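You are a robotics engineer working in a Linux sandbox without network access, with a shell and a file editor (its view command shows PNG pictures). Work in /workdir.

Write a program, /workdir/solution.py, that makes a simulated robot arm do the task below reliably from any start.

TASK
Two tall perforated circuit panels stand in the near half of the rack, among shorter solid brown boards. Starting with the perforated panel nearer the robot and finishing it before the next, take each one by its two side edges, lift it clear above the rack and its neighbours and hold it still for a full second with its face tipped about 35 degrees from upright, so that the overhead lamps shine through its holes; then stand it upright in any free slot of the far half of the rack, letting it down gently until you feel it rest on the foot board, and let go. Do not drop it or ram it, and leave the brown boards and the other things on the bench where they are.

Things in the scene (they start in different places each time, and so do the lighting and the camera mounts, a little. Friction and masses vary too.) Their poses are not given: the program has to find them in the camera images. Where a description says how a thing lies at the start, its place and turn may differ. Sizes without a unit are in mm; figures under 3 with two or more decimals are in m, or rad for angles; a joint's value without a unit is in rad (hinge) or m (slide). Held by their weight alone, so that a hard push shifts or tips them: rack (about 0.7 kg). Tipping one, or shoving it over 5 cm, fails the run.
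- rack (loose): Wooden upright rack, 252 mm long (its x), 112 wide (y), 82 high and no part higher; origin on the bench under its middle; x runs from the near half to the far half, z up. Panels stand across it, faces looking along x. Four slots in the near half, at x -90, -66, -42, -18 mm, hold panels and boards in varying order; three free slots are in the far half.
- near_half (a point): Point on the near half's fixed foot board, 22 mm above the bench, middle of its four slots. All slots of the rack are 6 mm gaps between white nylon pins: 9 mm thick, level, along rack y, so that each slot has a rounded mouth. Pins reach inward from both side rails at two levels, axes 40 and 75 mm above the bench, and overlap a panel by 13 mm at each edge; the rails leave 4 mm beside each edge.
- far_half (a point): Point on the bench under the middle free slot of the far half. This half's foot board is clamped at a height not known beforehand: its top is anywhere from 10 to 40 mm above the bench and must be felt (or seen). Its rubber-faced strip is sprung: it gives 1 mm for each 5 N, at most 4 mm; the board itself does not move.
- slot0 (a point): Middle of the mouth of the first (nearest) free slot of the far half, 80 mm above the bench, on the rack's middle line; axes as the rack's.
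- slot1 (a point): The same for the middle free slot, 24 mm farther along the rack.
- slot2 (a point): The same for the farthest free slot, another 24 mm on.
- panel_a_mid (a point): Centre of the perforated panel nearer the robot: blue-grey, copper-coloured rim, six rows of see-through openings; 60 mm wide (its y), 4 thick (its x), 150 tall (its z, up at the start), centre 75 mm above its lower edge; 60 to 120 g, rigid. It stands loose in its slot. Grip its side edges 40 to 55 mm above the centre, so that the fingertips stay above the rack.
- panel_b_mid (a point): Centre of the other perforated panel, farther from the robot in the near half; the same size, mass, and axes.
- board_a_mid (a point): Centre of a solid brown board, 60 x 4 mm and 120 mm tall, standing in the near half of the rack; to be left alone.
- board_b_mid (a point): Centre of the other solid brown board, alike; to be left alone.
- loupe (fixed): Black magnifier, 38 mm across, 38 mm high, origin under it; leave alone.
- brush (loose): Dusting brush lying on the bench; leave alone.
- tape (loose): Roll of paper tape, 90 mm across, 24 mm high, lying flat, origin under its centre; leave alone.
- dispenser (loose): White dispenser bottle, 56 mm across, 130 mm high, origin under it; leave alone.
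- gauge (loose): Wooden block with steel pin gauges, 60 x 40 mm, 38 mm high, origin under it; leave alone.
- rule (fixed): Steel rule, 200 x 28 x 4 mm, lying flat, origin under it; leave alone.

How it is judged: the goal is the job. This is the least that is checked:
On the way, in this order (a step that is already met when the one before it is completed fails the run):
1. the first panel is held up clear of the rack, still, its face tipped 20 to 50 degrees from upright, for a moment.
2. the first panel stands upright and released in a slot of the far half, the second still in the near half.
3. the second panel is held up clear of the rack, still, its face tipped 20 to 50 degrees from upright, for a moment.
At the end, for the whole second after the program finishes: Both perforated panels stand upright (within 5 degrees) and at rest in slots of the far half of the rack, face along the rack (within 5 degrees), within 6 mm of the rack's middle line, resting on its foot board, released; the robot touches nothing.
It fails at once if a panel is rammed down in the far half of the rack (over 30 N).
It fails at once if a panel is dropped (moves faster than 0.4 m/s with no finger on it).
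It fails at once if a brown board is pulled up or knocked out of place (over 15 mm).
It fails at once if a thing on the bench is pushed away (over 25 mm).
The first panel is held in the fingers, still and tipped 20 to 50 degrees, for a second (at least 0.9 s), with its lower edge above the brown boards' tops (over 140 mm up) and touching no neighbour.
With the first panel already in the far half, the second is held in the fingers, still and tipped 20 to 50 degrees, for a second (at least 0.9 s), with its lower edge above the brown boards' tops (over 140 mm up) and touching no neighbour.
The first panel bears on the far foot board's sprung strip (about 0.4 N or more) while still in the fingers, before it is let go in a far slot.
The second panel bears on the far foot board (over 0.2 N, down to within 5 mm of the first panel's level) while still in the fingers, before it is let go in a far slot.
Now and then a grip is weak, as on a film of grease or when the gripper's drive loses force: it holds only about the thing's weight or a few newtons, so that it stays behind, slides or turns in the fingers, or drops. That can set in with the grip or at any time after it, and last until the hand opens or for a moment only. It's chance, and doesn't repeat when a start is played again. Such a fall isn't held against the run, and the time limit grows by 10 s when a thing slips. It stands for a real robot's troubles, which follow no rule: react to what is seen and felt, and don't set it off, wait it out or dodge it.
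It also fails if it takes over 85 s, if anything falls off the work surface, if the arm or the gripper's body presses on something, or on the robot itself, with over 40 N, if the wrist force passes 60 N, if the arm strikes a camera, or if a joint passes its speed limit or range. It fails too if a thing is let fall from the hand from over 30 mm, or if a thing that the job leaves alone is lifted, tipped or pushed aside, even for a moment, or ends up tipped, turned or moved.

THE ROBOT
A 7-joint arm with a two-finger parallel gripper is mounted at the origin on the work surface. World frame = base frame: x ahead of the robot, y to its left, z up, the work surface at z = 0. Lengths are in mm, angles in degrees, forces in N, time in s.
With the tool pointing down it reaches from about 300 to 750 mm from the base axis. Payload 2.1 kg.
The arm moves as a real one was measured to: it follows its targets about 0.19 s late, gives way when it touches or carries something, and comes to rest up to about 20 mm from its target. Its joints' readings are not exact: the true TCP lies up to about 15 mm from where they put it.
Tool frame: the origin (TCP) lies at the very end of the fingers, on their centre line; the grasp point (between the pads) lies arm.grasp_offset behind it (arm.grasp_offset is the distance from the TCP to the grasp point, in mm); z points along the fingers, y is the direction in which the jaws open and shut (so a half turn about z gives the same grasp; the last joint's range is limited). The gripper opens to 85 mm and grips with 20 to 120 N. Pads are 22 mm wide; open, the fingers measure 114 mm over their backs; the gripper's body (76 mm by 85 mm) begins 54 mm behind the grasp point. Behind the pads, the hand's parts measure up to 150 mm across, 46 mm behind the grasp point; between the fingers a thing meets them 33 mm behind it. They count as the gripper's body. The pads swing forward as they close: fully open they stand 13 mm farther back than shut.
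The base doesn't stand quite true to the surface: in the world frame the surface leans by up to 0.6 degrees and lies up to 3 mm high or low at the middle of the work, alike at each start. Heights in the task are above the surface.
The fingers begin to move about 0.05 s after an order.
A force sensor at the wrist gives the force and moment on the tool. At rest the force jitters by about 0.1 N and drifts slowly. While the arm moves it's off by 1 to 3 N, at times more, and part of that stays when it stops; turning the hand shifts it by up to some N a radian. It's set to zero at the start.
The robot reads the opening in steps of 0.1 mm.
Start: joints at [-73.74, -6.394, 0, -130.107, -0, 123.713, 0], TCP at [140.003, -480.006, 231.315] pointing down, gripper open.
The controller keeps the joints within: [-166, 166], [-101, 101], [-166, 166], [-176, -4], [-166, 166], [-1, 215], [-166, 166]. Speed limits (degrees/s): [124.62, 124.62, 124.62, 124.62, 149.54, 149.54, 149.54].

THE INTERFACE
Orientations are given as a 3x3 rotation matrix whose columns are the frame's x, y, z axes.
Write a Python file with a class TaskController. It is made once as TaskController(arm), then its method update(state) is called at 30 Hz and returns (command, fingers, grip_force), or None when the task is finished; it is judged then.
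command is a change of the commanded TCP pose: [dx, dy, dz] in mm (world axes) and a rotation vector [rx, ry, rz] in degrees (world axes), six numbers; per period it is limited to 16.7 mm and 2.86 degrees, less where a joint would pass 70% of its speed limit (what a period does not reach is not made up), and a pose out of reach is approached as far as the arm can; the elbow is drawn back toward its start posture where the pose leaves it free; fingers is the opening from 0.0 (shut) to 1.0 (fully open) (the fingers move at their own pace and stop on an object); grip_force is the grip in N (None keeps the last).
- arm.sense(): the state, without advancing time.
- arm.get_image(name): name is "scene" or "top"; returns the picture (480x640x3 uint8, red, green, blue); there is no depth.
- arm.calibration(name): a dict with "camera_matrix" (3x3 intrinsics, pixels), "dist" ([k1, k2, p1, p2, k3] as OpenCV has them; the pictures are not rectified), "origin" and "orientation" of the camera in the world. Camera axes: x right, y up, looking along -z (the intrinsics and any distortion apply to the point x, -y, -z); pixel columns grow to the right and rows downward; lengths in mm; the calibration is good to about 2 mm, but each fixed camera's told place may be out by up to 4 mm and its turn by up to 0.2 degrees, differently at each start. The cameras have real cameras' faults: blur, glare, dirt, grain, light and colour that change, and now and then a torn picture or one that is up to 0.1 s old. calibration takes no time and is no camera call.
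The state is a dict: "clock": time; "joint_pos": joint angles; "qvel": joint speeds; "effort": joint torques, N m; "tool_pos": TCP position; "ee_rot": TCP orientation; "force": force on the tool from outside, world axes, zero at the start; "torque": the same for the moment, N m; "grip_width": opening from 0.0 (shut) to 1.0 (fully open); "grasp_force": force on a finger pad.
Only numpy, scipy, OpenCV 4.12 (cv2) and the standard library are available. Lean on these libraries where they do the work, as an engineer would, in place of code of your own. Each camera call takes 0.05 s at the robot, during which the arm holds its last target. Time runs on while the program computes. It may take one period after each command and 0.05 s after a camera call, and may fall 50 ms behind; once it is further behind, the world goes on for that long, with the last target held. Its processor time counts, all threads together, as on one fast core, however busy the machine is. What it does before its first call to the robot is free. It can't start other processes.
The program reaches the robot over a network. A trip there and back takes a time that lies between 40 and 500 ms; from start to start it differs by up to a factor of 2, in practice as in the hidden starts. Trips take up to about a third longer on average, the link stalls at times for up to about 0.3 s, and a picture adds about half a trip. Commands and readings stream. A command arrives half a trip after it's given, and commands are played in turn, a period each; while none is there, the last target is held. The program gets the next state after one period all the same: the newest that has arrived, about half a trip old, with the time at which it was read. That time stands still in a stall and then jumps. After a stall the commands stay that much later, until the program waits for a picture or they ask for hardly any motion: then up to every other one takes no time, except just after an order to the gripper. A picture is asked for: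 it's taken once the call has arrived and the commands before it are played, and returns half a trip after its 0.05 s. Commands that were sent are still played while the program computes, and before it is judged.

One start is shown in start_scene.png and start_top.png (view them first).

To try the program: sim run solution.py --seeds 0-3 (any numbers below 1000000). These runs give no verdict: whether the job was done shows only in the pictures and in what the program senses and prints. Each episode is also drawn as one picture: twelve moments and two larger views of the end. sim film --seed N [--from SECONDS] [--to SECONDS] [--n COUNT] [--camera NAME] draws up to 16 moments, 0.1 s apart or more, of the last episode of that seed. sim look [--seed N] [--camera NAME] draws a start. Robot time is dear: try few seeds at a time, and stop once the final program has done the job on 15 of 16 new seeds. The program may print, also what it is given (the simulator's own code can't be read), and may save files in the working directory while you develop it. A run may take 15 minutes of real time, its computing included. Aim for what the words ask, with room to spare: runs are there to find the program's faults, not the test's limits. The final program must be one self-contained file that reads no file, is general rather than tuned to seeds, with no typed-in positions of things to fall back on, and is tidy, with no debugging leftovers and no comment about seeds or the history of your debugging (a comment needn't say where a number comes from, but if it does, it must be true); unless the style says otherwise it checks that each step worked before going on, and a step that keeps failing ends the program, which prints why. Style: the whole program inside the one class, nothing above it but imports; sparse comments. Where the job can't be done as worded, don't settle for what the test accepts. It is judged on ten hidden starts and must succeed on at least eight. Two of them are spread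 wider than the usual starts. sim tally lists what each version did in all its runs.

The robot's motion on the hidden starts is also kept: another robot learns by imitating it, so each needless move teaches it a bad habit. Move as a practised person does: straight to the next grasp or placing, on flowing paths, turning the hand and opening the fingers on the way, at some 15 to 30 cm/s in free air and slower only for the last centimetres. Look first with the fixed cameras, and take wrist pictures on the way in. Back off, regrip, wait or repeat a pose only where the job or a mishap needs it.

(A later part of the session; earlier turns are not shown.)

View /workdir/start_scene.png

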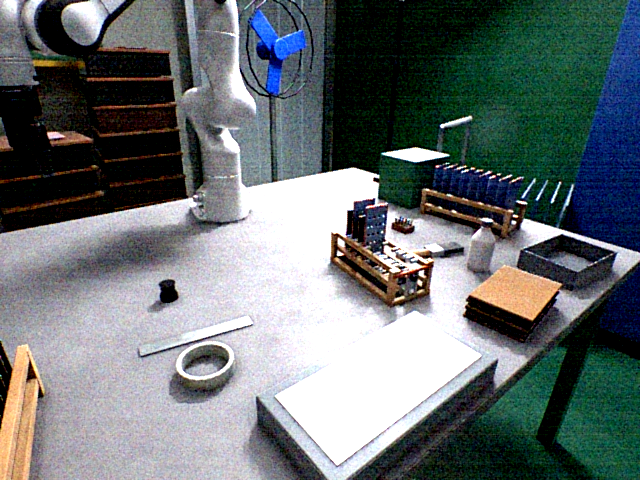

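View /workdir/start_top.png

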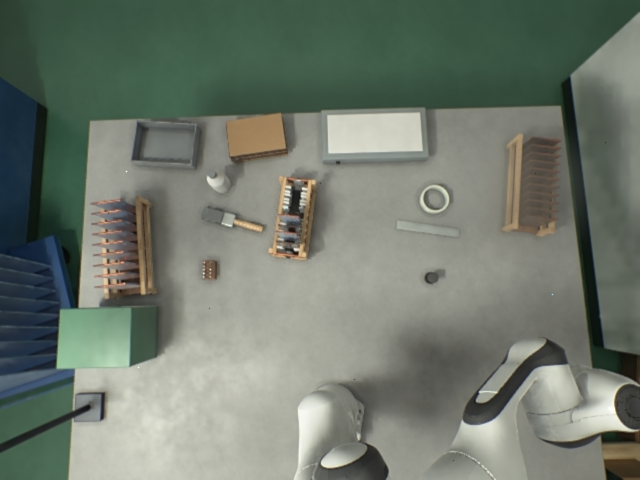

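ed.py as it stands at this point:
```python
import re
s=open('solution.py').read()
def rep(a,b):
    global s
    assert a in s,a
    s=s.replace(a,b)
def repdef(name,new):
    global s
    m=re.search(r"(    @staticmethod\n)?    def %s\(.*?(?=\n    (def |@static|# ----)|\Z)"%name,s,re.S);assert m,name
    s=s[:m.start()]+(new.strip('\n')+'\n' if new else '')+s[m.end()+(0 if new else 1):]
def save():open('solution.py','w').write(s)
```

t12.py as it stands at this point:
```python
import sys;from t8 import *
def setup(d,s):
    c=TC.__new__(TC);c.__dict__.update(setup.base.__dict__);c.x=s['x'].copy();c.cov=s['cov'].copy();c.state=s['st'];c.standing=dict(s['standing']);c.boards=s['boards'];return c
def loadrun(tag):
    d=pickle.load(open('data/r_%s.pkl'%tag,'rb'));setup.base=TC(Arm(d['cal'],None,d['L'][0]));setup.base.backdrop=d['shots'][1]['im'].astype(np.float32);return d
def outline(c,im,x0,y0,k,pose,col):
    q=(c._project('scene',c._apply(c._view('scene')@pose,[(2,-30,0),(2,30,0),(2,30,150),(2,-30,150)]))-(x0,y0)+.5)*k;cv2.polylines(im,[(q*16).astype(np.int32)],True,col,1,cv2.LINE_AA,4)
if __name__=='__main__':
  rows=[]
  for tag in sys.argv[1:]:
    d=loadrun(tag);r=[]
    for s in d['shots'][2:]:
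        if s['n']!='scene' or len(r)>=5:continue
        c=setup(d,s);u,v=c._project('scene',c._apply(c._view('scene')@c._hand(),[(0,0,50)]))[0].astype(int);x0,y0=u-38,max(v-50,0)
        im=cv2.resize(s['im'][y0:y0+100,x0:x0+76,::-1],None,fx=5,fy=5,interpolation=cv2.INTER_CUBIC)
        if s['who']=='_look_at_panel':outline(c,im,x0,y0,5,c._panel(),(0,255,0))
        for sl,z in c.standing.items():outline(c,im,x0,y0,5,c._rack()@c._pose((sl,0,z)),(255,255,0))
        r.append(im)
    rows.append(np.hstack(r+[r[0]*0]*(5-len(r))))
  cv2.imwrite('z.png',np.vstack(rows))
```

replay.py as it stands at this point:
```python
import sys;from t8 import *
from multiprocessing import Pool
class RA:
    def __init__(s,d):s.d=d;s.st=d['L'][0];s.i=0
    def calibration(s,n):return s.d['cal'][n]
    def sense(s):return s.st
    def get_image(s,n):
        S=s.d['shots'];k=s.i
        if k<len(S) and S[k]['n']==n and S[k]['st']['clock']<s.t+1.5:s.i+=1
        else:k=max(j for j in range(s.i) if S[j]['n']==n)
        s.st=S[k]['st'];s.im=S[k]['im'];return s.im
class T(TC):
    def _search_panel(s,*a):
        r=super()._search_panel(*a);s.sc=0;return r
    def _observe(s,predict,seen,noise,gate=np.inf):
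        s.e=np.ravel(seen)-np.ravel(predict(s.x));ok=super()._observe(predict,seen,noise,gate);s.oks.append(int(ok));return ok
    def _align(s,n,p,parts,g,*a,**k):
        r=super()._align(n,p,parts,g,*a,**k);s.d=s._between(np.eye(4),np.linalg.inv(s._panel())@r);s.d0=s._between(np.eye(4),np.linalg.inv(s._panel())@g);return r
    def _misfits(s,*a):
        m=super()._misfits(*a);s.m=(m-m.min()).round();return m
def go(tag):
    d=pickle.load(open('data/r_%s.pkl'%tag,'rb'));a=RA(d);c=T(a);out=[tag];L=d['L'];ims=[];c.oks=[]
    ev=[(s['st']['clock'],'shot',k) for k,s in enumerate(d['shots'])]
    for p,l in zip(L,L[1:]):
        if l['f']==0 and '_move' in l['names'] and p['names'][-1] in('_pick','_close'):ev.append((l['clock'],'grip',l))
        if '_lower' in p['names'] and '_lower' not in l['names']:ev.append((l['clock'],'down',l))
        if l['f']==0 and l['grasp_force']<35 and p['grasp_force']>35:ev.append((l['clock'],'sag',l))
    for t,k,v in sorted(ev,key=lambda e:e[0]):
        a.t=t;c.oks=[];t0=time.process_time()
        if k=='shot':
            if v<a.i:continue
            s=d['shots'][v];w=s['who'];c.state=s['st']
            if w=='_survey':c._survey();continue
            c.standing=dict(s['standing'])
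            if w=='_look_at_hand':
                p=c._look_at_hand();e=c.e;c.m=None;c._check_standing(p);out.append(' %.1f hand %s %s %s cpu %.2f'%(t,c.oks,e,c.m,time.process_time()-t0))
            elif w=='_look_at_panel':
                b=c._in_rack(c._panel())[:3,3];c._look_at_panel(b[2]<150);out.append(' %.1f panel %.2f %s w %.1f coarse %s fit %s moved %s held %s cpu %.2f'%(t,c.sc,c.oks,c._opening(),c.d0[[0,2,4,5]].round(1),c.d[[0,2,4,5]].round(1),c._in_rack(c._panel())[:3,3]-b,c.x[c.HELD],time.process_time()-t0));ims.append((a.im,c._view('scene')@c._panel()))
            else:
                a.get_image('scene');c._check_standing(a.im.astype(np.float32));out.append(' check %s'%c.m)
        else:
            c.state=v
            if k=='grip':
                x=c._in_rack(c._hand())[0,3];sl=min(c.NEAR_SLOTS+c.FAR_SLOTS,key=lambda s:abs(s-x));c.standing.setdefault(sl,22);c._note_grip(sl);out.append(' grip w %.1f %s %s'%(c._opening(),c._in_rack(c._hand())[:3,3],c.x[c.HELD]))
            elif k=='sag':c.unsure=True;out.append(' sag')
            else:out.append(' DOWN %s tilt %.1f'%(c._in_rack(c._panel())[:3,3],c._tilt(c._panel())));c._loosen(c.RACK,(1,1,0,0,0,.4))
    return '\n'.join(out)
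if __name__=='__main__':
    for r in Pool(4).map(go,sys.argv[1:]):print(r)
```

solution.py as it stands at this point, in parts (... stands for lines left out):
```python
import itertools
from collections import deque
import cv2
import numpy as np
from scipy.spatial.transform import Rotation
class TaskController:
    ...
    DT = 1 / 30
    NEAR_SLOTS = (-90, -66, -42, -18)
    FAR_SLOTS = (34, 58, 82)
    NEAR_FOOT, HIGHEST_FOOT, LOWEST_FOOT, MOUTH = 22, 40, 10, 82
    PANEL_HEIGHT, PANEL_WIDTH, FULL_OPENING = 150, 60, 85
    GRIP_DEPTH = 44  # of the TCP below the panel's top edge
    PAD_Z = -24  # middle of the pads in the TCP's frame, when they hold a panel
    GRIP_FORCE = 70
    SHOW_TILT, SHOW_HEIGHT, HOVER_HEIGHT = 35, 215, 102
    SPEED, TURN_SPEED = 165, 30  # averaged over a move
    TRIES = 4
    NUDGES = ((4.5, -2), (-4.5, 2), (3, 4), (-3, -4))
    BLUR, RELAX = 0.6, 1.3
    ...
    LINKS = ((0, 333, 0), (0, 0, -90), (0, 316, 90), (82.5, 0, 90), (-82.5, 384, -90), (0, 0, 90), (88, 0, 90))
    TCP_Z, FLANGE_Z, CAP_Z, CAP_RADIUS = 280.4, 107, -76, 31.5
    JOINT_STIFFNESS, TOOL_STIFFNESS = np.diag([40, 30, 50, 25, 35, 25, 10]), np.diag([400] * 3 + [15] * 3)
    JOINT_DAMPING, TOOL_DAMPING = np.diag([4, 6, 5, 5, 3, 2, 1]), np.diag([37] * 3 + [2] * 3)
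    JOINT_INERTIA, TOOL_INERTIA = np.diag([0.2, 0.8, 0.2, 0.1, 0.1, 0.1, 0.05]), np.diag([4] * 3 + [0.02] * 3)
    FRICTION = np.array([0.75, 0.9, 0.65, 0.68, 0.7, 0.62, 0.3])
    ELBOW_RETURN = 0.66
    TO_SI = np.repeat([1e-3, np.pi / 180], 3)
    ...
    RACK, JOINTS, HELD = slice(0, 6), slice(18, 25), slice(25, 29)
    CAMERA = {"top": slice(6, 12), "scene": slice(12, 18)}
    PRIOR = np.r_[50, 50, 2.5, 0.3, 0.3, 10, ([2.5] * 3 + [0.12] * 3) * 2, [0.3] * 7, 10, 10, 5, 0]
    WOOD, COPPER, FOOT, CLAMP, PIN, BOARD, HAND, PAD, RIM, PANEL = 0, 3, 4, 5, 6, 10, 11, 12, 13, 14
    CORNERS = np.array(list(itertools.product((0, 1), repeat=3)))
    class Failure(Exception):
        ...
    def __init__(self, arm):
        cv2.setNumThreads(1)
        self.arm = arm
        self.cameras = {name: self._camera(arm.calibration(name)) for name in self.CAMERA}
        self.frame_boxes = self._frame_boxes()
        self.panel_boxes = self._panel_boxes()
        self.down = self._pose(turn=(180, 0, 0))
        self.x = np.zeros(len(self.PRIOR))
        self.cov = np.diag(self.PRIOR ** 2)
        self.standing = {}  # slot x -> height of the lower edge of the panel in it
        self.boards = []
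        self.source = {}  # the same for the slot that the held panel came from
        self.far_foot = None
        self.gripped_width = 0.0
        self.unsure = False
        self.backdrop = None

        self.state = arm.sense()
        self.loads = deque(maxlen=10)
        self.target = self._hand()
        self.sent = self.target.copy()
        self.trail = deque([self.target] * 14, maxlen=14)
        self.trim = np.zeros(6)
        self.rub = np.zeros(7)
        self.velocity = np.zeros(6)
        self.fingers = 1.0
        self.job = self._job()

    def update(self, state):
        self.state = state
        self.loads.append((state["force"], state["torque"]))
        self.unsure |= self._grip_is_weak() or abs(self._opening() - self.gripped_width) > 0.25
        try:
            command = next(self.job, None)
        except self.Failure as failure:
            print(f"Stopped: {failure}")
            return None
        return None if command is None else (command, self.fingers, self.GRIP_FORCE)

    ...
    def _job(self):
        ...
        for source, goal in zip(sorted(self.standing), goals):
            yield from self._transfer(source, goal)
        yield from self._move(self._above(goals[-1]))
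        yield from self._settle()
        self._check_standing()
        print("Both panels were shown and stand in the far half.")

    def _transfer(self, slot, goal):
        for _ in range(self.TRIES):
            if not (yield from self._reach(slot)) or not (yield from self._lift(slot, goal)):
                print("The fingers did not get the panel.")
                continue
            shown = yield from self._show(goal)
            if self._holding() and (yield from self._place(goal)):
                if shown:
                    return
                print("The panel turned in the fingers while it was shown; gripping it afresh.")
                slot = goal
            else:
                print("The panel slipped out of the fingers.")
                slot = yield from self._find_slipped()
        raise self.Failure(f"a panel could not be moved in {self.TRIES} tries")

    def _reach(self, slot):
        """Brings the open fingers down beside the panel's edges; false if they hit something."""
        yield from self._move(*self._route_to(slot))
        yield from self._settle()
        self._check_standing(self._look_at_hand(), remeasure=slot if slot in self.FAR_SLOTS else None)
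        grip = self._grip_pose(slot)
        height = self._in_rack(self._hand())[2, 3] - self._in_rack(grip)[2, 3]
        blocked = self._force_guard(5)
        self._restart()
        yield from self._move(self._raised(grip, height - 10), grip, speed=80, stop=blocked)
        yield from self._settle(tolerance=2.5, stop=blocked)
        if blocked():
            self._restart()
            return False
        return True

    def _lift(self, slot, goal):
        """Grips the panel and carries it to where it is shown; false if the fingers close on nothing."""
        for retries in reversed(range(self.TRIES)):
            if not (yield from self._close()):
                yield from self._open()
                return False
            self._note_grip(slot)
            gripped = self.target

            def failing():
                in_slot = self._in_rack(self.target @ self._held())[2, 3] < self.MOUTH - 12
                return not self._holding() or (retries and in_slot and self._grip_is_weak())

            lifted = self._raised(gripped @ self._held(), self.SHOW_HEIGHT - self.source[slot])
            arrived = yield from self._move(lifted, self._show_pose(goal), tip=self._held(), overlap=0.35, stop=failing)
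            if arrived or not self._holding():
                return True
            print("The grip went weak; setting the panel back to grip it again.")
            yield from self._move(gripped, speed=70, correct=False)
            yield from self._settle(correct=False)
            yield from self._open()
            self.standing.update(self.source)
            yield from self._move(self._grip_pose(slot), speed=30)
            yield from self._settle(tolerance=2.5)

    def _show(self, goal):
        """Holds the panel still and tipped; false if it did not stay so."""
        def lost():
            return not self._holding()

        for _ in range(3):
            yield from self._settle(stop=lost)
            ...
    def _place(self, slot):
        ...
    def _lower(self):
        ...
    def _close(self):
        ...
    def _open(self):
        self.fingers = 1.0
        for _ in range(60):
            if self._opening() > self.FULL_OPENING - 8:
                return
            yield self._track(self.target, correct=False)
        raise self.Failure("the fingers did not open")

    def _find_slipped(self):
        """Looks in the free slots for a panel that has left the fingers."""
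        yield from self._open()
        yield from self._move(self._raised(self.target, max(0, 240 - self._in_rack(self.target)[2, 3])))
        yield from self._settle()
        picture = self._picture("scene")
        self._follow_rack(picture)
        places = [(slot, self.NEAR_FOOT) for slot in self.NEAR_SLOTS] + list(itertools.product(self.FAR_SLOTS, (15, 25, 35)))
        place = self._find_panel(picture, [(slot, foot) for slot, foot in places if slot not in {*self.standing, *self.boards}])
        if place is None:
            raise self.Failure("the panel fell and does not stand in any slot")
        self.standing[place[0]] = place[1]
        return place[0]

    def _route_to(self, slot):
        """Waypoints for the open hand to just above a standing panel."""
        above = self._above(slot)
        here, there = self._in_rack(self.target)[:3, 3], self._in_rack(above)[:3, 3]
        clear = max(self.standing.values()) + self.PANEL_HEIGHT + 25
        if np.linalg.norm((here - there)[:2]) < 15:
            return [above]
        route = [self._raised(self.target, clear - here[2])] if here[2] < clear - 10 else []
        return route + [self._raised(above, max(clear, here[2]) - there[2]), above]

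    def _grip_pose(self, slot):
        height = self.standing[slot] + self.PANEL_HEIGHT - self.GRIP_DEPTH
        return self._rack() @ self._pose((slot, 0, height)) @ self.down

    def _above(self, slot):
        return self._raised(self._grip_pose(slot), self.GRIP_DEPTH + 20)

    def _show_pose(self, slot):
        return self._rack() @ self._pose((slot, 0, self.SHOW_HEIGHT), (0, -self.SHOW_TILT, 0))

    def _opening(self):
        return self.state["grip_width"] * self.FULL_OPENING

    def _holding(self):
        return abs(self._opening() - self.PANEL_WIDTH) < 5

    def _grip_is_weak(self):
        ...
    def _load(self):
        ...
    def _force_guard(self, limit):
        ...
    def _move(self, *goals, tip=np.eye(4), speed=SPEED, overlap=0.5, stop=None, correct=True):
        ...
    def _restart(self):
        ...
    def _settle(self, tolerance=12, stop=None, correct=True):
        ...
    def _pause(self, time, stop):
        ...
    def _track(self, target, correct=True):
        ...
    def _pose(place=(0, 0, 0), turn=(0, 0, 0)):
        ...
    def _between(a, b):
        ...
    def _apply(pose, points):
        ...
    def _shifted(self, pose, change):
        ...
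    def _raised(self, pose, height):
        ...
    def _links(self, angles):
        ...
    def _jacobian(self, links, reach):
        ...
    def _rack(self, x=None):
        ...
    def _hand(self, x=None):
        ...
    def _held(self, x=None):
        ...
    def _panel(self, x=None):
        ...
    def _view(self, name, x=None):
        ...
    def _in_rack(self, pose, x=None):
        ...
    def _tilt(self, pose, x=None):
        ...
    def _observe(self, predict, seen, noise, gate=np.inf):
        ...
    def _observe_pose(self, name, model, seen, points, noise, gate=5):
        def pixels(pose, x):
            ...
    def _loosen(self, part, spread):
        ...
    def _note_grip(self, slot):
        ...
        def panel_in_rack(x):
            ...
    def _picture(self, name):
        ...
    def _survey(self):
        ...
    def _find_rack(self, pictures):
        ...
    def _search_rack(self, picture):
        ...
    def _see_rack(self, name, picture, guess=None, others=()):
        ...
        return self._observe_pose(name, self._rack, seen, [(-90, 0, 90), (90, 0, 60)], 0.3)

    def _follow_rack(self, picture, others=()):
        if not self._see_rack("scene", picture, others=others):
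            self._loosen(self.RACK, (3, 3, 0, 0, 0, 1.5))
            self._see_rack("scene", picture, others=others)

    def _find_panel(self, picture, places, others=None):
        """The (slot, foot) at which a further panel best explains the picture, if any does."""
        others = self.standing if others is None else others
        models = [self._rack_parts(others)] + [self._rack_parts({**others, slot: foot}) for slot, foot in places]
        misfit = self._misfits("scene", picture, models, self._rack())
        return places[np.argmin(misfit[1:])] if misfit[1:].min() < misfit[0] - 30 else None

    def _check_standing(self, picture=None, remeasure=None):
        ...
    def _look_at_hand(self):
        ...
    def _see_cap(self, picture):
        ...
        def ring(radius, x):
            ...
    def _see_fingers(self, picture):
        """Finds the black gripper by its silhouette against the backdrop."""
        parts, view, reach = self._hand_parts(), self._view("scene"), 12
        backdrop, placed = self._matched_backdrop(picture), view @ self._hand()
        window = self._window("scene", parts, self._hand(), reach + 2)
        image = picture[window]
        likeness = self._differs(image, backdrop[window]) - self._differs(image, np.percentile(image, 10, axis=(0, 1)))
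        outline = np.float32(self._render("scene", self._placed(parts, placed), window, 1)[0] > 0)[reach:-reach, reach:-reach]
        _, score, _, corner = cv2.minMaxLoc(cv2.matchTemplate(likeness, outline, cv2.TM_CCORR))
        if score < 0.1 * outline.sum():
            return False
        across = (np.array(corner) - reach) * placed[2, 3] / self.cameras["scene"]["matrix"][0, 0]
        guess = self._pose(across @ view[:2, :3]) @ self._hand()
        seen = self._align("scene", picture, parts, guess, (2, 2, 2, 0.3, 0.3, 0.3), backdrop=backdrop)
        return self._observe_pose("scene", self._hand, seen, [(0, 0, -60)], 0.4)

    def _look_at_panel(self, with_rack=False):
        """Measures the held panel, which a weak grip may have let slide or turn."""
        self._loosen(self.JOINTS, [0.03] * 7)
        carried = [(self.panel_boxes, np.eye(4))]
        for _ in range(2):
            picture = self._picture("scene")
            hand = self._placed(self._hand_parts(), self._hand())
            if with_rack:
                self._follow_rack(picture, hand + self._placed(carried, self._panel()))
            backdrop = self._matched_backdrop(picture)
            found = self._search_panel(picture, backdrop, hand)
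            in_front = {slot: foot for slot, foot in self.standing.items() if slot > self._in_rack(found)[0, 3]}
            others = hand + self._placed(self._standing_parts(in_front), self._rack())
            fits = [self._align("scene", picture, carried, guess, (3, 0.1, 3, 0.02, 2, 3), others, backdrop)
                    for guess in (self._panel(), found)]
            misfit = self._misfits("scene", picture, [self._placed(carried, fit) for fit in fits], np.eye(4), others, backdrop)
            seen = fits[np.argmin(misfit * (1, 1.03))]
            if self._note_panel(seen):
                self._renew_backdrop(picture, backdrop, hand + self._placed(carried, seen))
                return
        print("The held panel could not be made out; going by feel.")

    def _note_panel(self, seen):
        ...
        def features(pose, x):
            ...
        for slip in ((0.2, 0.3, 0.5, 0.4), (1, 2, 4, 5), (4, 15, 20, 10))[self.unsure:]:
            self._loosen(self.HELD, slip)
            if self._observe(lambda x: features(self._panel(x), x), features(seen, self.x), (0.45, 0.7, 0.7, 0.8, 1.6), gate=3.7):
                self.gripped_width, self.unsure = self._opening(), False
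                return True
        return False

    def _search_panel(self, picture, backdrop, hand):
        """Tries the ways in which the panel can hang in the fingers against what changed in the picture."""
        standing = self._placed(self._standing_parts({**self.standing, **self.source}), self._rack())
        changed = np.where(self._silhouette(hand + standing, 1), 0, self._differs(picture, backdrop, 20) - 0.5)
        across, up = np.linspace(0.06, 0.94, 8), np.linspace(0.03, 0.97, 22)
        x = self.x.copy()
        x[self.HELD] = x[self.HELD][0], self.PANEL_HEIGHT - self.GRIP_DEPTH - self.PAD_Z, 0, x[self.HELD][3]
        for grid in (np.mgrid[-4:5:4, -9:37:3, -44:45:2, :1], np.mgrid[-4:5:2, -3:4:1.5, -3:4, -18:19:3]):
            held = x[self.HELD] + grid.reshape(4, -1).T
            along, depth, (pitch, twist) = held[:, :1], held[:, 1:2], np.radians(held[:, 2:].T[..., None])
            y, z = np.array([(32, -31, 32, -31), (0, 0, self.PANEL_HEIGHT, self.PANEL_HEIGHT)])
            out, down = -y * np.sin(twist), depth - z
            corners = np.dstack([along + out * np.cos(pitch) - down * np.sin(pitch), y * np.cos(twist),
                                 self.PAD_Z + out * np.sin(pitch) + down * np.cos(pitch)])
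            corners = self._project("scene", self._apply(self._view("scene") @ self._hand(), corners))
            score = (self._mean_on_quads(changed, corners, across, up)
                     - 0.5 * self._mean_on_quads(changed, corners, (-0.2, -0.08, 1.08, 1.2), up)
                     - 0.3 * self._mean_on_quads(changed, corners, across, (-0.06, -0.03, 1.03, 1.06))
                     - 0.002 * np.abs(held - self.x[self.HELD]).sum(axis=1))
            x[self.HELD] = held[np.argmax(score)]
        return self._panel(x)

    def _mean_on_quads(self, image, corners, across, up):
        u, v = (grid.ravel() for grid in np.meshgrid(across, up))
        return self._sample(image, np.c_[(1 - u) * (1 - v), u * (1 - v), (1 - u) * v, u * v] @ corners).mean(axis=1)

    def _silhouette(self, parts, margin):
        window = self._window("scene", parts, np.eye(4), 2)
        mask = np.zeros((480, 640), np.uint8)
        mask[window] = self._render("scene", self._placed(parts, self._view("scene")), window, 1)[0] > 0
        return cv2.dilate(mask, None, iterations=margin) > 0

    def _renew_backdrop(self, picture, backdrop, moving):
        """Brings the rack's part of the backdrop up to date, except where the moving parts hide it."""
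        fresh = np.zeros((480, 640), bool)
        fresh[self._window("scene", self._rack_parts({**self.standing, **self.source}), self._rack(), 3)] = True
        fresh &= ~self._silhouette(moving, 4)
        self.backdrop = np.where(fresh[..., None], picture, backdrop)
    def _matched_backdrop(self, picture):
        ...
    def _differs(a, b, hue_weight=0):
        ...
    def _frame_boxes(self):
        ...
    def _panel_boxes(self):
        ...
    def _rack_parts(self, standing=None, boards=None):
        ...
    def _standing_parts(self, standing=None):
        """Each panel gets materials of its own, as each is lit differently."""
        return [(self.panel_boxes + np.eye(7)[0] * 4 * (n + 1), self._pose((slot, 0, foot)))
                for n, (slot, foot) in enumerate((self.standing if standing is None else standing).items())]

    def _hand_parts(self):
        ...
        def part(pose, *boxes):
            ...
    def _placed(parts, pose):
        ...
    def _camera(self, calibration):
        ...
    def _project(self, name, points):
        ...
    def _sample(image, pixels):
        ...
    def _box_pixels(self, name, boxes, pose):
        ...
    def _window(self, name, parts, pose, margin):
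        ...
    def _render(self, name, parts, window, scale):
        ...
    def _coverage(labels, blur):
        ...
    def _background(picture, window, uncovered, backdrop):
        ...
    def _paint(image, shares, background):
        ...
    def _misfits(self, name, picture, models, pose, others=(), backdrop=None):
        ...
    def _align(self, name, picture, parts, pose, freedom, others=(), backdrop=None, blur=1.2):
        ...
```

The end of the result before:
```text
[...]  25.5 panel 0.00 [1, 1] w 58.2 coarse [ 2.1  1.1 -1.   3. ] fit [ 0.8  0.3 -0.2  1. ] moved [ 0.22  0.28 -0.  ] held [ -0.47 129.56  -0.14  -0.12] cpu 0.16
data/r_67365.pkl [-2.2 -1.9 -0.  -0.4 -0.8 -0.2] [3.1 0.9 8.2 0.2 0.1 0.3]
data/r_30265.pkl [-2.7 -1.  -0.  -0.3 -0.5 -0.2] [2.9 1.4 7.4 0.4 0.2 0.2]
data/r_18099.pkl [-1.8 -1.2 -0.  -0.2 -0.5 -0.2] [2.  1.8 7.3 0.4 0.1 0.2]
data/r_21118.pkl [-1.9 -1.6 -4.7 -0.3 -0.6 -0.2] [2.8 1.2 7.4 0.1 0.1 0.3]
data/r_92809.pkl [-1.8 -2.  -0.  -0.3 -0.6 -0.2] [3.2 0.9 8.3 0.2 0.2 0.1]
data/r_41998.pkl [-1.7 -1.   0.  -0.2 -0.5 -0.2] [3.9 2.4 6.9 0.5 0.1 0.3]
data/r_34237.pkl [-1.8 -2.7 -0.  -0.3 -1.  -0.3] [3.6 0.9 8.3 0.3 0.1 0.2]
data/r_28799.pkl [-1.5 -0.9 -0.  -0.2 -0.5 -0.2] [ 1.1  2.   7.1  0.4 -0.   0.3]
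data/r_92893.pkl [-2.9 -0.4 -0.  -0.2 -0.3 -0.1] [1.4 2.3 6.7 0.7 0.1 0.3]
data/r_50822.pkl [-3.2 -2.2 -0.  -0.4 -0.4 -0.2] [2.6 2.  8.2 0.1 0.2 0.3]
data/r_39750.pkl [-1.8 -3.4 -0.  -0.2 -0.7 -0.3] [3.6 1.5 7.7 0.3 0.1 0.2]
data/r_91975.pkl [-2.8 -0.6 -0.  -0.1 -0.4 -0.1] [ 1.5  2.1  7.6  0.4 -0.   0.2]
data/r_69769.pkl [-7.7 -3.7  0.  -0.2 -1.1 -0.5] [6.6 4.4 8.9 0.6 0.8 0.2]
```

```bash
cd /workdir; sed -i 's/if score < 0.1 \* outline.sum/if score < 0.05 * outline.sum/' solution.py; cat > fault.txt <<'E'

_Dev=TaskController
class TaskController(_Dev):
    done=0;t0=None;grips=0
    def _note_grip(s,slot):super()._note_grip(slot);s.grips+=1;s.t0=None;s.done=0
    def update(s,st):
        mode=MODES.get(s.grips);t=st['clock']
        if mode=='stay' and s.t0 is not None and not s.done:st=dict(st,grasp_force=75,grip_width=s.gripped_width/85)
        r=super().update(st)
        if r is None or mode is None or s.done:return r
        if s.fingers==1:s.done=1;return r
        z=s._in_rack(s._panel())[2,3];tilt=s._tilt(s._panel())
        if s.t0 is None and {'long':tilt>5,'short':tilt>30,'stay':True,'late':'_place' in s.L[-1]['names']}[mode]:s.t0=t;print('  FAULT',mode,round(t,1))
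        if s.t0 is None:return r
        if mode=='stay':
            if s._in_rack(s.target)[2,3]>200:s.done=1
            return r[0],64/85,r[2]
        if mode in('short','late') and t-s.t0>DUR:s.done=1
        if int(t*30)%15==0:print('    pad',round(st['grasp_force'],1),round(st['grip_width']*85,1))
        return r[0],W/85,20
E
fl(){ (cat solution.py wrap.txt fault.txt; echo "MODES=$2;W=$3;DUR=$4") > devf.py; sim run devf.py --seeds $1; }; declare -f fl > fl.sh; fl 22 "{1:'long',2:'stay'}" 59.5 0.6
```

```text
seed 22: ran (45.06 s, 2.28 s of it while the program computed)
  peaks (forces smoothed over 0.04 s; joint_speed as a share of its limit): {'wrist_N': 4.64, 'joint_speed': 0.59}
  printed:
    TAG 67365
      padforce t=7.29 74 ['_lift', '_close']
      FAULT long 8.7
      padforce t=8.93 23 ['_lift', '_move']
        pad 21.0 59.6
        pad 21.0 59.6
        pad 21.0 59.6
        pad 21.0 59.6
        pad 21.0 59.6
        pad 21.0 59.6
      look t=12.0 unsure moved [-1.4  0.8 -0.7] held [  1.6 129.4   1.2  -0.3] tilt 33.6
        pad 21.0 59.6
        pad 21.0 59.6
        pad 21.0 59.6
      look t=13.8 unsure moved [ 1.3  1.6 -0. ] held [  2.6 129.3   0.9  -1.1] tilt 0.7
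        pad 21.0 59.6
        pad 21.0 59.6
        pad 21.0 59.6
        pad 21.0 59.6
        pad 21.0 59.6
        pad 21.0 59.6
        pad 21.0 59.6
        pad 21.0 59.6
        pad 21.0 59.6
      down t=19.0 [83.7 -0.4 11.5] tilt 0.5 [-0.6 -0.1  4. ] held [  2.6 129.3   0.9  -1.1]
      padforce t=22.96 75 ['_lift', '_close']
      FAULT stay 23.1
      padforce t=23.59 0 ['_lift', '_move']
    The panel slipped out of the fingers.
      padforce t=29.49 75 ['_lift', '_close']
      FAULT stay 29.6
      padforce t=29.79 0 ['_lift', '_move']
    The grip went weak; setting the panel back to grip it again.
      padforce t=29.82 47 ['_lift', '_move']
      padforce t=31.69 74 ['_lift', '_close']
      look t=36.2  moved [-0.1  0.2  0. ] held [  0.5 130.2   0.2  -0. ] tilt 34.9
      look t=38.0  moved [-0.1  0.9 -0.2] held [  1.1 130.1   0.2  -0.3] tilt 0.4
      down t=42.1 [34.5 -0.6 11.5] tilt 0.3 [-0.6 -0.1  4. ] held [  1.1 130.1   0.2  -0.3]
    Both panels were shown and stand in the far half.
      rack [583.6 -34.2  -2.2   0.   -0.3   3.3] joints*10 [ 1.4  0.4  1.6 -3.2  2.6  0.6 -0.8]
seed 22 drawn, picture: /workdir/pics/film_30_22.png
1 run
```

```bash
cd /workdir; . ./fl.sh; sed -i "s/^    def _note_grip(s,slot):super/    def _note_grip(s,slot):s.was=s.grips;super/; s/        r=super().update(st)\$/        r=super().update(st);mode=MODES.get(s.grips)/" fault.txt; fl 21 "{1:'long',2:'short',3:'late'}" 59.97 0.4 | uniq
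```

```text
seed 21: ran (25.55 s, 1.87 s of it while the program computed)
  peaks (forces smoothed over 0.04 s; joint_speed as a share of its limit): {'wrist_N': 4.55, 'joint_speed': 0.56}
  printed:
    TAG 28799
      padforce t=7.49 74 ['_lift', '_close']
      FAULT long 8.9
        pad 74.8 58.2
      padforce t=9.12 4 ['_lift', '_move']
        pad 0.0 60.0
    REJECT 11.2 _note_panel False [ 1.5 -2.2 -3.1  2.9 -2.2] [0. 0. 0.]
      look t=11.2 unsure moved [ 6.8 -0.6  7.7] held [-11.2 128.2  -9.   -2.2] tilt 44.0
    The panel shifted in the fingers; making up for it.
        pad 0.0 60.0
    REJECT 13.8 _note_panel False [ 0.5 -1.7 -3.3  2.4 -2.5] [0. 0. 0.]
      look t=13.8 unsure moved [ 2.7 -0.5  5.3] held [-22.7 128.1 -16.3  -4.6] tilt 42.3
        pad 0.0 60.0
    REJECT 15.9 _note_panel False [ -3.2  -2.2   3.1   0.1 -25.3] [0. 0. 0.]
      look t=15.9 unsure moved [-14.8   2.3   4.1] held [-13.7 124.9  -5.8 -32.4] tilt -10.1
        pad 0.0 60.0
    REJECT 17.7 _note_panel False [ -2.    1.   -1.7   1.3 -35.2] [0. 0. 0.]
    REJECT 18.2 _note_panel False [ -2.2   4.1  -2.    4.7 -36.5] [0. 0. 0.]
    The held panel could not be made out; going by feel.
      look t=18.2 unsure moved [ 0.9 -0.6  0.1] held [-13.7 124.9  -5.8 -32.4] tilt -0.3
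        pad 0.0 60.0
    Stopped: no foot board was felt under the panel
      rack [519.6 130.4  -0.9  -0.   -0.  -12.3] joints*10 [ 0.8 -2.1  1.1 -1.1 -1.1 -2.2  0.1]
seed 21 drawn, picture: /workdir/pics/film_31_21.png
1 run
```

```bash
cd /workdir; sim film --seed 21 --from 8.8 --to 11.5 --n 12
```

View /workdir/pics/film_31_21.png

```text
picture: /workdir/pics/part_2_21.png
```

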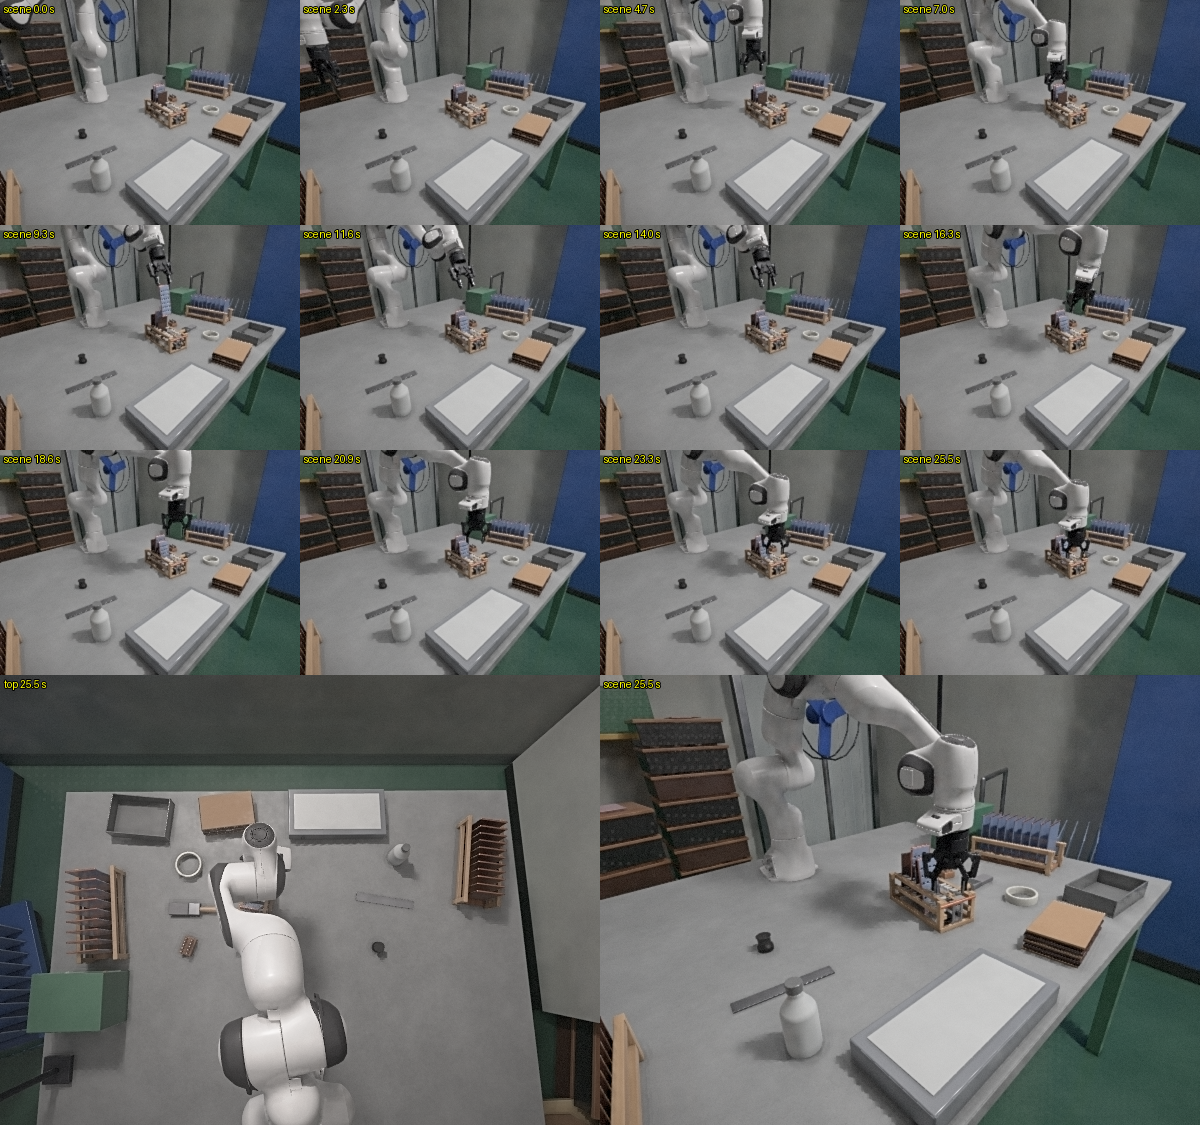

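```bash
cd /workdir; cat > e6.py <<'E'
from ed import *
rep("        self.loads = deque(maxlen=10)\n","        self.loads = deque(maxlen=10)\n        self.squeezes = deque(maxlen=10)\n")
rep("        self.unsure |=","        self.squeezes.append(state[\"grasp_force\"])\n        self.unsure |=")
rep("return abs(self._opening() - self.PANEL_WIDTH) < 5","return abs(self._opening() - self.PANEL_WIDTH) < 5 and max(self.squeezes) > 0.1")
rep("            if self._note_panel(seen):","            off_pads = self._apply(np.linalg.inv(seen) @ self._hand(), (0, 0, self.PAD_Z))[0]\n            if abs(off_pads) < 13 and self._note_panel(seen):")
save()
E
python3 e6.py; . ./fl.sh; fl 21 "{1:'long',2:'short',3:'late'}" 59.91 0.4 | uniq
```

```text
seed 21: ran (26.03 s, 1.45 s of it while the program computed)
  peaks (forces smoothed over 0.04 s; joint_speed as a share of its limit): {'wrist_N': 4.49, 'joint_speed': 0.49}
  printed:
    TAG 28799
      padforce t=7.47 74 ['_lift', '_close']
      FAULT long 8.9
        pad 74.8 58.2
      padforce t=9.09 7 ['_lift', '_move']
        pad 0.0 59.9
    The panel slipped out of the fingers.
    The fingers did not get the panel.
    Stopped: a panel could not be moved in 4 tries
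      rack [521.2 128.8  -1.   -0.   -0.2 -12.3] joints*10 [ 1.7 -0.1  1.3 -0.8 -0.5 -0.4  0. ]
seed 21 drawn, picture: /workdir/pics/film_32_21.png
1 run
```

```bash
cd /workdir; python3 - <<'E'
from t12 import *
d=loadrun('28799');p=None
for l in d['L']:
    if l['names']!=p:print(round(l['clock'],1),l['names'][2:],l['tool_pos'].round(),round(l['grip_width']*85,1),l['force'].round(1));p=l['names']
for s in d['shots']:print(s['who'],s['standing'])
s=[s for s in d['shots'] if s['who']=='_find_slipped'][0];cv2.imwrite('z.png',cv2.resize(s['im'][120:300,280:480,::-1],None,fx=5,fy=5,interpolation=cv2.INTER_CUBIC))
E
```

View /workdir/z.png

```text
0.0 ['_reach', '_move'] [ 140. -480.  229.] 85.0 [0. 0. 0.]
5.2 ['_reach', '_settle'] [456. 142. 198.] 85.0 [-0.2  0.7 -1.4]
5.5 ['_reach', '_move'] [455. 142. 189.] 85.0 [0.3 0.5 0. ]
6.9 ['_reach', '_settle'] [456. 141. 132.] 85.0 [ 0.2  0.9 -1. ]
7.1 ['_lift', '_close'] [456. 141. 125.] 85.0 [ 0.1 -0.   0.2]
7.6 ['_lift', '_move'] [457. 142. 126.] 58.2 [ 0.2 -0.2  2.1]
9.5 ['_show', '_settle'] [536. 121. 300.] 59.9 [ 0.4  0.1 -0.6]
9.6 ['_find_slipped', '_open'] [537. 120. 300.] 59.9 [-0.  -0.  -0.4]
9.9 ['_find_slipped', '_move'] [538. 120. 299.] 78.2 [ 0.2  0.2 -0.1]
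10.2 ['_find_slipped', '_settle'] [540. 120. 298.] 85.0 [ 0.1 -0.1  0. ]
10.8 ['_reach', '_move'] [545. 125. 300.] 85.0 [0.3 0.  0.3]
12.3 ['_reach', '_settle'] [557. 120. 208.] 85.0 [ 0.6  0.1 -0.7]
12.6 ['_reach', '_move'] [558. 121. 204.] 85.0 [0.4 0.3 0.1]
14.2 ['_reach', '_settle'] [554. 121. 142.] 85.0 [ 0.6 -0.  -0.5]
14.4 ['_lift', '_close'] [554. 120. 137.] 85.0 [0.  0.3 0.1]
15.2 ['_lift', '_open'] [554. 120. 137.] 0.0 [-0.1  0.3  0.1]
15.9 ['_reach', '_move'] [554. 120. 137.] 77.6 [0.1 0.3 0.1]
16.7 ['_reach', '_settle'] [558. 119. 197.] 85.0 [0.4 0.3 1.4]
16.9 ['_reach', '_move'] [557. 120. 203.] 85.0 [0.1 0.2 0. ]
18.4 ['_reach', '_settle'] [554. 120. 143.] 85.0 [ 0.4  0.2 -1. ]
18.7 ['_lift', '_close'] [555. 119. 136.] 85.0 [0.2 0.4 0.2]
19.6 ['_lift', '_open'] [555. 119. 136.] 0.0 [0.2 0.2 0.4]
20.3 ['_reach', '_move'] [555. 119. 136.] 81.8 [0.1 0.3 0.4]
21.0 ['_reach', '_settle'] [558. 119. 197.] 85.0 [0.4 0.7 1.5]
21.3 ['_reach', '_move'] [557. 119. 203.] 85.0 [ 0.4 -0.  -0.2]
22.8 ['_reach', '_settle'] [554. 119. 139.] 85.0 [ 0.1 -0.2 -0.9]
23.1 ['_lift', '_close'] [555. 119. 133.] 85.0 [-0.1  0.1 -0.1]
23.9 ['_lift', '_open'] [555. 119. 133.] 0.0 [-0.1  0.2  0. ]
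24.6 [] [555. 119. 133.] 77.6 [-0.1  0.2 -0. ]
_survey {}
_survey {}
_look_at_hand {-66: 22, -42: 22}
_look_at_hand {-66: 22, -42: 22}
_find_slipped {-42: 22}
_look_at_hand {-42: 22, 34: 35}
_look_at_hand {-42: 22, 34: 35}
_look_at_hand {-42: 22, 34: 31}
_look_at_hand {-42: 22, 34: 31}
_look_at_hand {-42: 22, 34: 31}
_look_at_hand {-42: 22, 34: 31}
```

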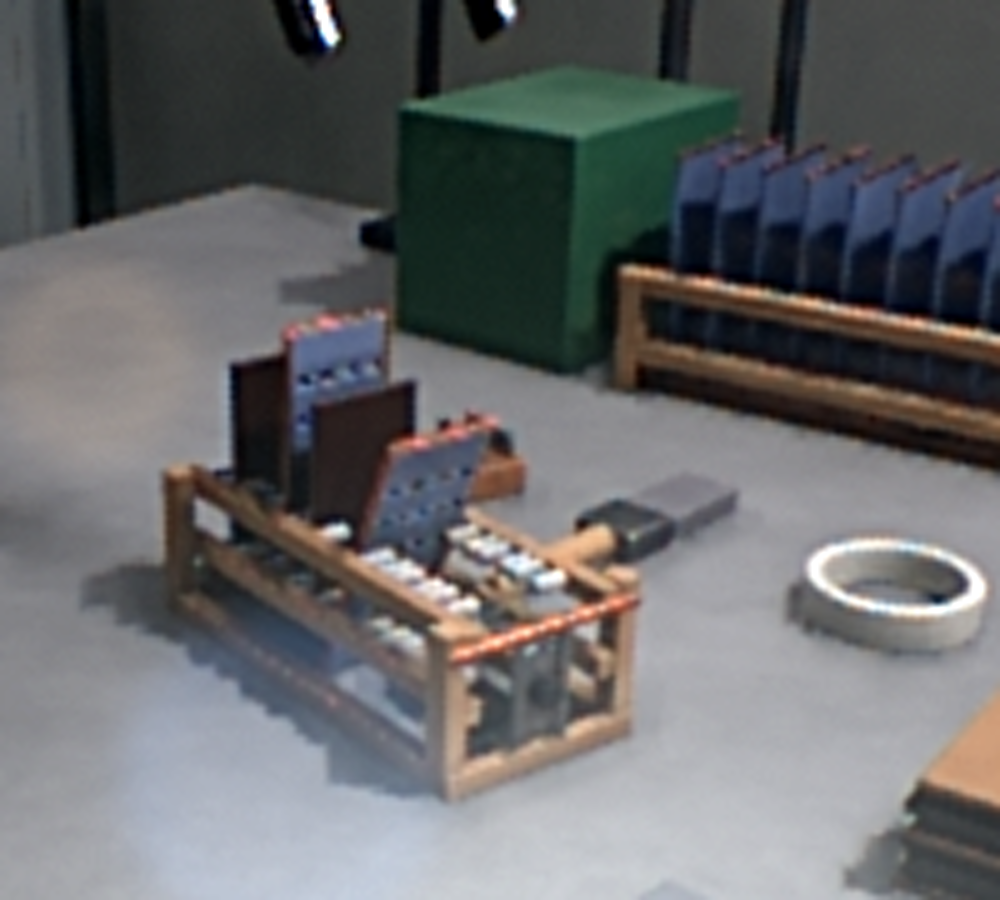

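```bash
cd /workdir; cp solution.py v2.py; cat > e7.py <<'E'
from ed import *
rep("        self.boards = []\n","        self.leans = {}  # pitch of a panel that fell and leans in the rack; its lower edge's x serves as its slot\n        self.boards = []\n")
repdef("_transfer",'''
    def _transfer(self, slot, goal):
        for _ in range(self.TRIES):
            if not (yield from self._reach(slot)):
                print("The fingers met something on the way down.")
                continue
            yield from self._lift(slot, goal)
            shown = yield from self._show(goal)
            if self._holding() and (yield from self._place(goal)):
                if shown:
                    return
                print("The panel turned in the fingers while it was shown; gripping it afresh.")
                slot = goal
            else:
                print("The panel is not in the fingers; looking for it.")
                slot = yield from self._find_slipped()
        raise self.Failure(f"a panel could not be moved in {self.TRIES} tries")
''')
rep("""        grip = self._grip_pose(slot)
        height = self._in_rack(self._hand())[2, 3] - self._in_rack(grip)[2, 3]
""","")
rep("self._move(self._raised(grip, height - 10), grip, speed=80, stop=blocked)","self._move(self._grip_pose(slot, self.GRIP_DEPTH + 8), self._grip_pose(slot), speed=80, stop=blocked)")
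repdef("_lift",'''
    def _lift(self, slot, goal):
        """Grips the panel and carries it to where it is shown, unless it is lost on the way."""
        for retries in reversed(range(self.TRIES)):
            self.source = {slot: self.standing.pop(slot)}
            if not (yield from self._close()):
                return
            self._note_grip()
            gripped, panel = self.target, self._panel()

            def failing():
                in_slot = self._in_rack(self.target @ self._held())[2, 3] < self.MOUTH - 12
                return not self._holding() or (retries and in_slot and self._grip_is_weak())

            route = [panel @ self._pose((0, 0, 110))] if slot in self.leans else []
            last = (route or [panel])[-1]
            route += [self._raised(last, self.SHOW_HEIGHT - self._in_rack(last)[2, 3]), self._show_pose(goal)]
            if (yield from self._move(*route, tip=self._held(), overlap=0.35, stop=failing)) or not self._holding():
                return
            print("The grip went weak; setting the panel back to grip it again.")
            yield from self._move(gripped, speed=70, correct=False)
            yield from self._settle(correct=False)
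            yield from self._open()
            self.standing.update(self.source)
            yield from self._move(self._grip_pose(slot), speed=30)
            yield from self._settle(tolerance=2.5)
''')
repdef("_find_slipped",'''
    def _find_slipped(self):
        """Looks in the rack for a panel that has left the fingers and returns its slot."""
        yield from self._open()
        yield from self._move(self._raised(self.target, max(0, 240 - self._in_rack(self.target)[2, 3])))
        yield from self._settle()
        picture = self._picture("scene")
        self._follow_rack(picture)
        places = [(slot, self.NEAR_FOOT) for slot in self.NEAR_SLOTS] + list(itertools.product(self.FAR_SLOTS, (15, 25, 35)))
        places = [(slot, foot) for slot, foot in places if slot not in {*self.standing, *self.boards}]
        fallen = self._search_fallen(picture)
        x, y, foot = self._in_rack(fallen)[:3, 3]
        if self._in_rack(fallen @ self._pose((0, 0, self.PANEL_HEIGHT - self.GRIP_DEPTH)))[2, 3] > self.MOUTH + 5:
            self.leans[x] = -self._tilt(fallen)
            places.append((x, foot))
        place = self._find_panel(picture, places, self.standing)
        if place is None:
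            raise self.Failure("the panel fell and does not stand in the rack")
        self.standing[place[0]] = place[1]
        return place[0]
'''.replace("x, y, foot","x, _, foot"))
repdef("_grip_pose",'''
    def _stand(self, slot, foot):
        return self._pose((slot, 0, foot), (0, self.leans.get(slot, 0), 0))

    def _grip_pose(self, slot, back=0):
        height = self.PANEL_HEIGHT - self.GRIP_DEPTH + back
        return self._rack() @ self._stand(slot, self.standing[slot]) @ self._pose((0, 0, height)) @ self.down
''')
repdef("_above",'''
    def _above(self, slot):
        return self._grip_pose(slot, self.GRIP_DEPTH + 20)
''')
rep("clear = max(self.standing.values()) + self.PANEL_HEIGHT + 25","clear = max(self.NEAR_FOOT, *self.standing.values()) + self.PANEL_HEIGHT + 25")
repdef("_note_grip",'''
    def _note_grip(self):
        """The gripped panel still stands where it stood, which tells where it is in the hand."""
        def offsets(x):
            panel = np.linalg.inv(self._rack(x) @ self._stand(slot, foot)) @ self._panel(x)
            pins, edge = self._apply(panel, [(0, 0, 60 - foot), (0, 0, 0)])
            return pins[0], edge[2], np.degrees(panel[0, 2])

        (slot, foot), = self.source.items()
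        self.gripped_width, self.unsure = self._opening(), slot not in self.NEAR_SLOTS
        self.x[self.HELD] = 0, self.PANEL_HEIGHT - self.GRIP_DEPTH - self.PAD_Z, 0, 0
        self.cov[self.HELD] = self.cov[:, self.HELD] = 0
        self._loosen(self.HELD, (10, 10, 5, 0.3))
        self._observe(offsets, (0, 0, 0), (0.5, 0.3, 0.8))
        self.trim += self._between(self._hand(), self.target)
        self._restart()
''')
rep("self._pose((slot, 0, foot)))\n                for n","self._stand(slot, foot))\n                for n")
rep("def _find_panel(self, picture, places, others=None):","def _find_panel(self, picture, places, others):")
rep("        others = self.standing if others is None else others\n","")
rep("misfit[0] - 30","misfit[0] - 60")
repdef("_search_panel",'''
    def _search_panel(self, picture, backdrop, hand):
        """Tries the ways in which the panel can hang in the fingers against what changed in the picture."""
        changed, x = self._changes(picture, backdrop, hand), self.x.copy()
        x[self.HELD][1:3] = self.PANEL_HEIGHT - self.GRIP_DEPTH - self.PAD_Z, 0
        for grid in (np.mgrid[-4:5:4, -9:37:3, -44:45:2, :1], np.mgrid[-4:5:2, -3:4:1.5, -3:4, -18:19:3]):
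            held = x[self.HELD] + grid.reshape(4, -1).T
            along, depth, (pitch, twist) = held[:, :1], held[:, 1:2], np.radians(held[:, 2:].T[..., None])
            y, z = np.array([(32, -31, 32, -31), (0, 0, self.PANEL_HEIGHT, self.PANEL_HEIGHT)])
            out, down = -y * np.sin(twist), depth - z
            corners = np.dstack([along + out * np.cos(pitch) - down * np.sin(pitch), y * np.cos(twist),
                                 self.PAD_Z + out * np.sin(pitch) + down * np.cos(pitch)])
            score = self._match_quads(changed, self._apply(self._hand(), corners), (-0.06, -0.03, 1.03, 1.06))
            x[self.HELD] = held[np.argmax(score - 0.002 * np.abs(held - self.x[self.HELD]).sum(axis=1))]
        return self._panel(x)

    def _search_fallen(self, picture):
        """The pose of the likeliest panel that leans across the rack, judged by its upper part."""
        backdrop = self._matched_backdrop(picture)
        changed = self._changes(picture, backdrop, self._placed(self._hand_parts(), self._hand()))
        x, top, lean = np.mgrid[-130:131:4, 124:197:4, -40:41:5].reshape(3, -1, 1)
        y, down = np.array([(-32, 31, -32, 31), (55, 55, 0, 0)])
        corners = np.dstack([x - down * np.sin(np.radians(lean)), y + 0 * x, top - down * np.cos(np.radians(lean))])
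        best = np.argmax(self._match_quads(changed, self._apply(self._rack(), corners), (1.08, 1.16)))
        guess = self._pose((x[best, 0], 0, top[best, 0]), (0, lean[best, 0], 0)) @ self._pose((0, 0, -self.PANEL_HEIGHT))
        return self._align("scene", picture, [(self.panel_boxes, np.eye(4))], self._rack() @ guess, (3, 0.1, 3, 0.02, 2, 0.5),
                           self._placed(self._rack_parts(), self._rack()), backdrop, blur=2)

    def _changes(self, picture, backdrop, hand):
        """Positive where the picture differs from the backdrop; zero on the hand and the known panels."""
        panels = self._placed(self._standing_parts({**self.standing, **self.source}), self._rack())
        return np.where(self._silhouette(hand + panels, 1), 0, self._differs(picture, backdrop, 20) - 0.5)
''')
repdef("_mean_on_quads",'''
    def _match_quads(self, changed, corners, ends):
        """Scores quadrilaterals for change inside them, and for none beside them or past their ends."""
        def mean(across, up):
            u, v = (grid.ravel() for grid in np.meshgrid(across, up))
            return self._sample(changed, np.c_[(1 - u) * (1 - v), u * (1 - v), (1 - u) * v, u * v] @ pixels).mean(axis=1)

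        pixels = self._project("scene", self._apply(self._view("scene"), corners))
        width, length = np.linspace(0.06, 0.94, 8), np.linspace(0.03, 0.97, 22)
        return mean(width, length) - 0.5 * mean((-0.2, -0.08, 1.08, 1.2), length) - 0.3 * mean(width, ends)
''')
save()
E
python3 e7.py; sed -i 's/def _note_grip(s,slot):s.was=s.grips;super()._note_grip(slot)/def _note_grip(s):super()._note_grip()/' fault.txt; sed -i 's/c.standing.setdefault(sl,22);c._note_grip(sl)/c.source={sl:c.standing.pop(sl,22)};c._note_grip()/' replay.py
python3 - <<'E'
from t12 import *
d=loadrun('28799');s=[s for s in d['shots'] if s['who']=='_find_slipped'][0];c=setup(d,s);c.source={-66:22};im=s['im'].astype(np.float32);t=time.time()
f=c._search_fallen(im);print(c._in_rack(f)[:3,3],c._tilt(f),time.time()-t)
x,_,z=c._in_rack(f)[:3,3];c.leans[x]=-c._tilt(f)
print(c._misfits('scene',im,[c._rack_parts(c.standing)]+[c._rack_parts({**c.standing,a:b}) for a,b in((34,35),(34,15),(x,z))],c._rack()))
o=cv2.resize(s['im'][140:280,320:440,::-1],None,fx=6,fy=6,interpolation=cv2.INTER_CUBIC);outline(c,o,320,140,6,f,(0,255,0));cv2.imwrite('z.png',o)
E
```

View /workdir/z.png

```text
[-6.   -0.01  4.63] -20.655375589559043 0.25290417671203613
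[2608.04 2431.36 2452.55 2311.02]
```

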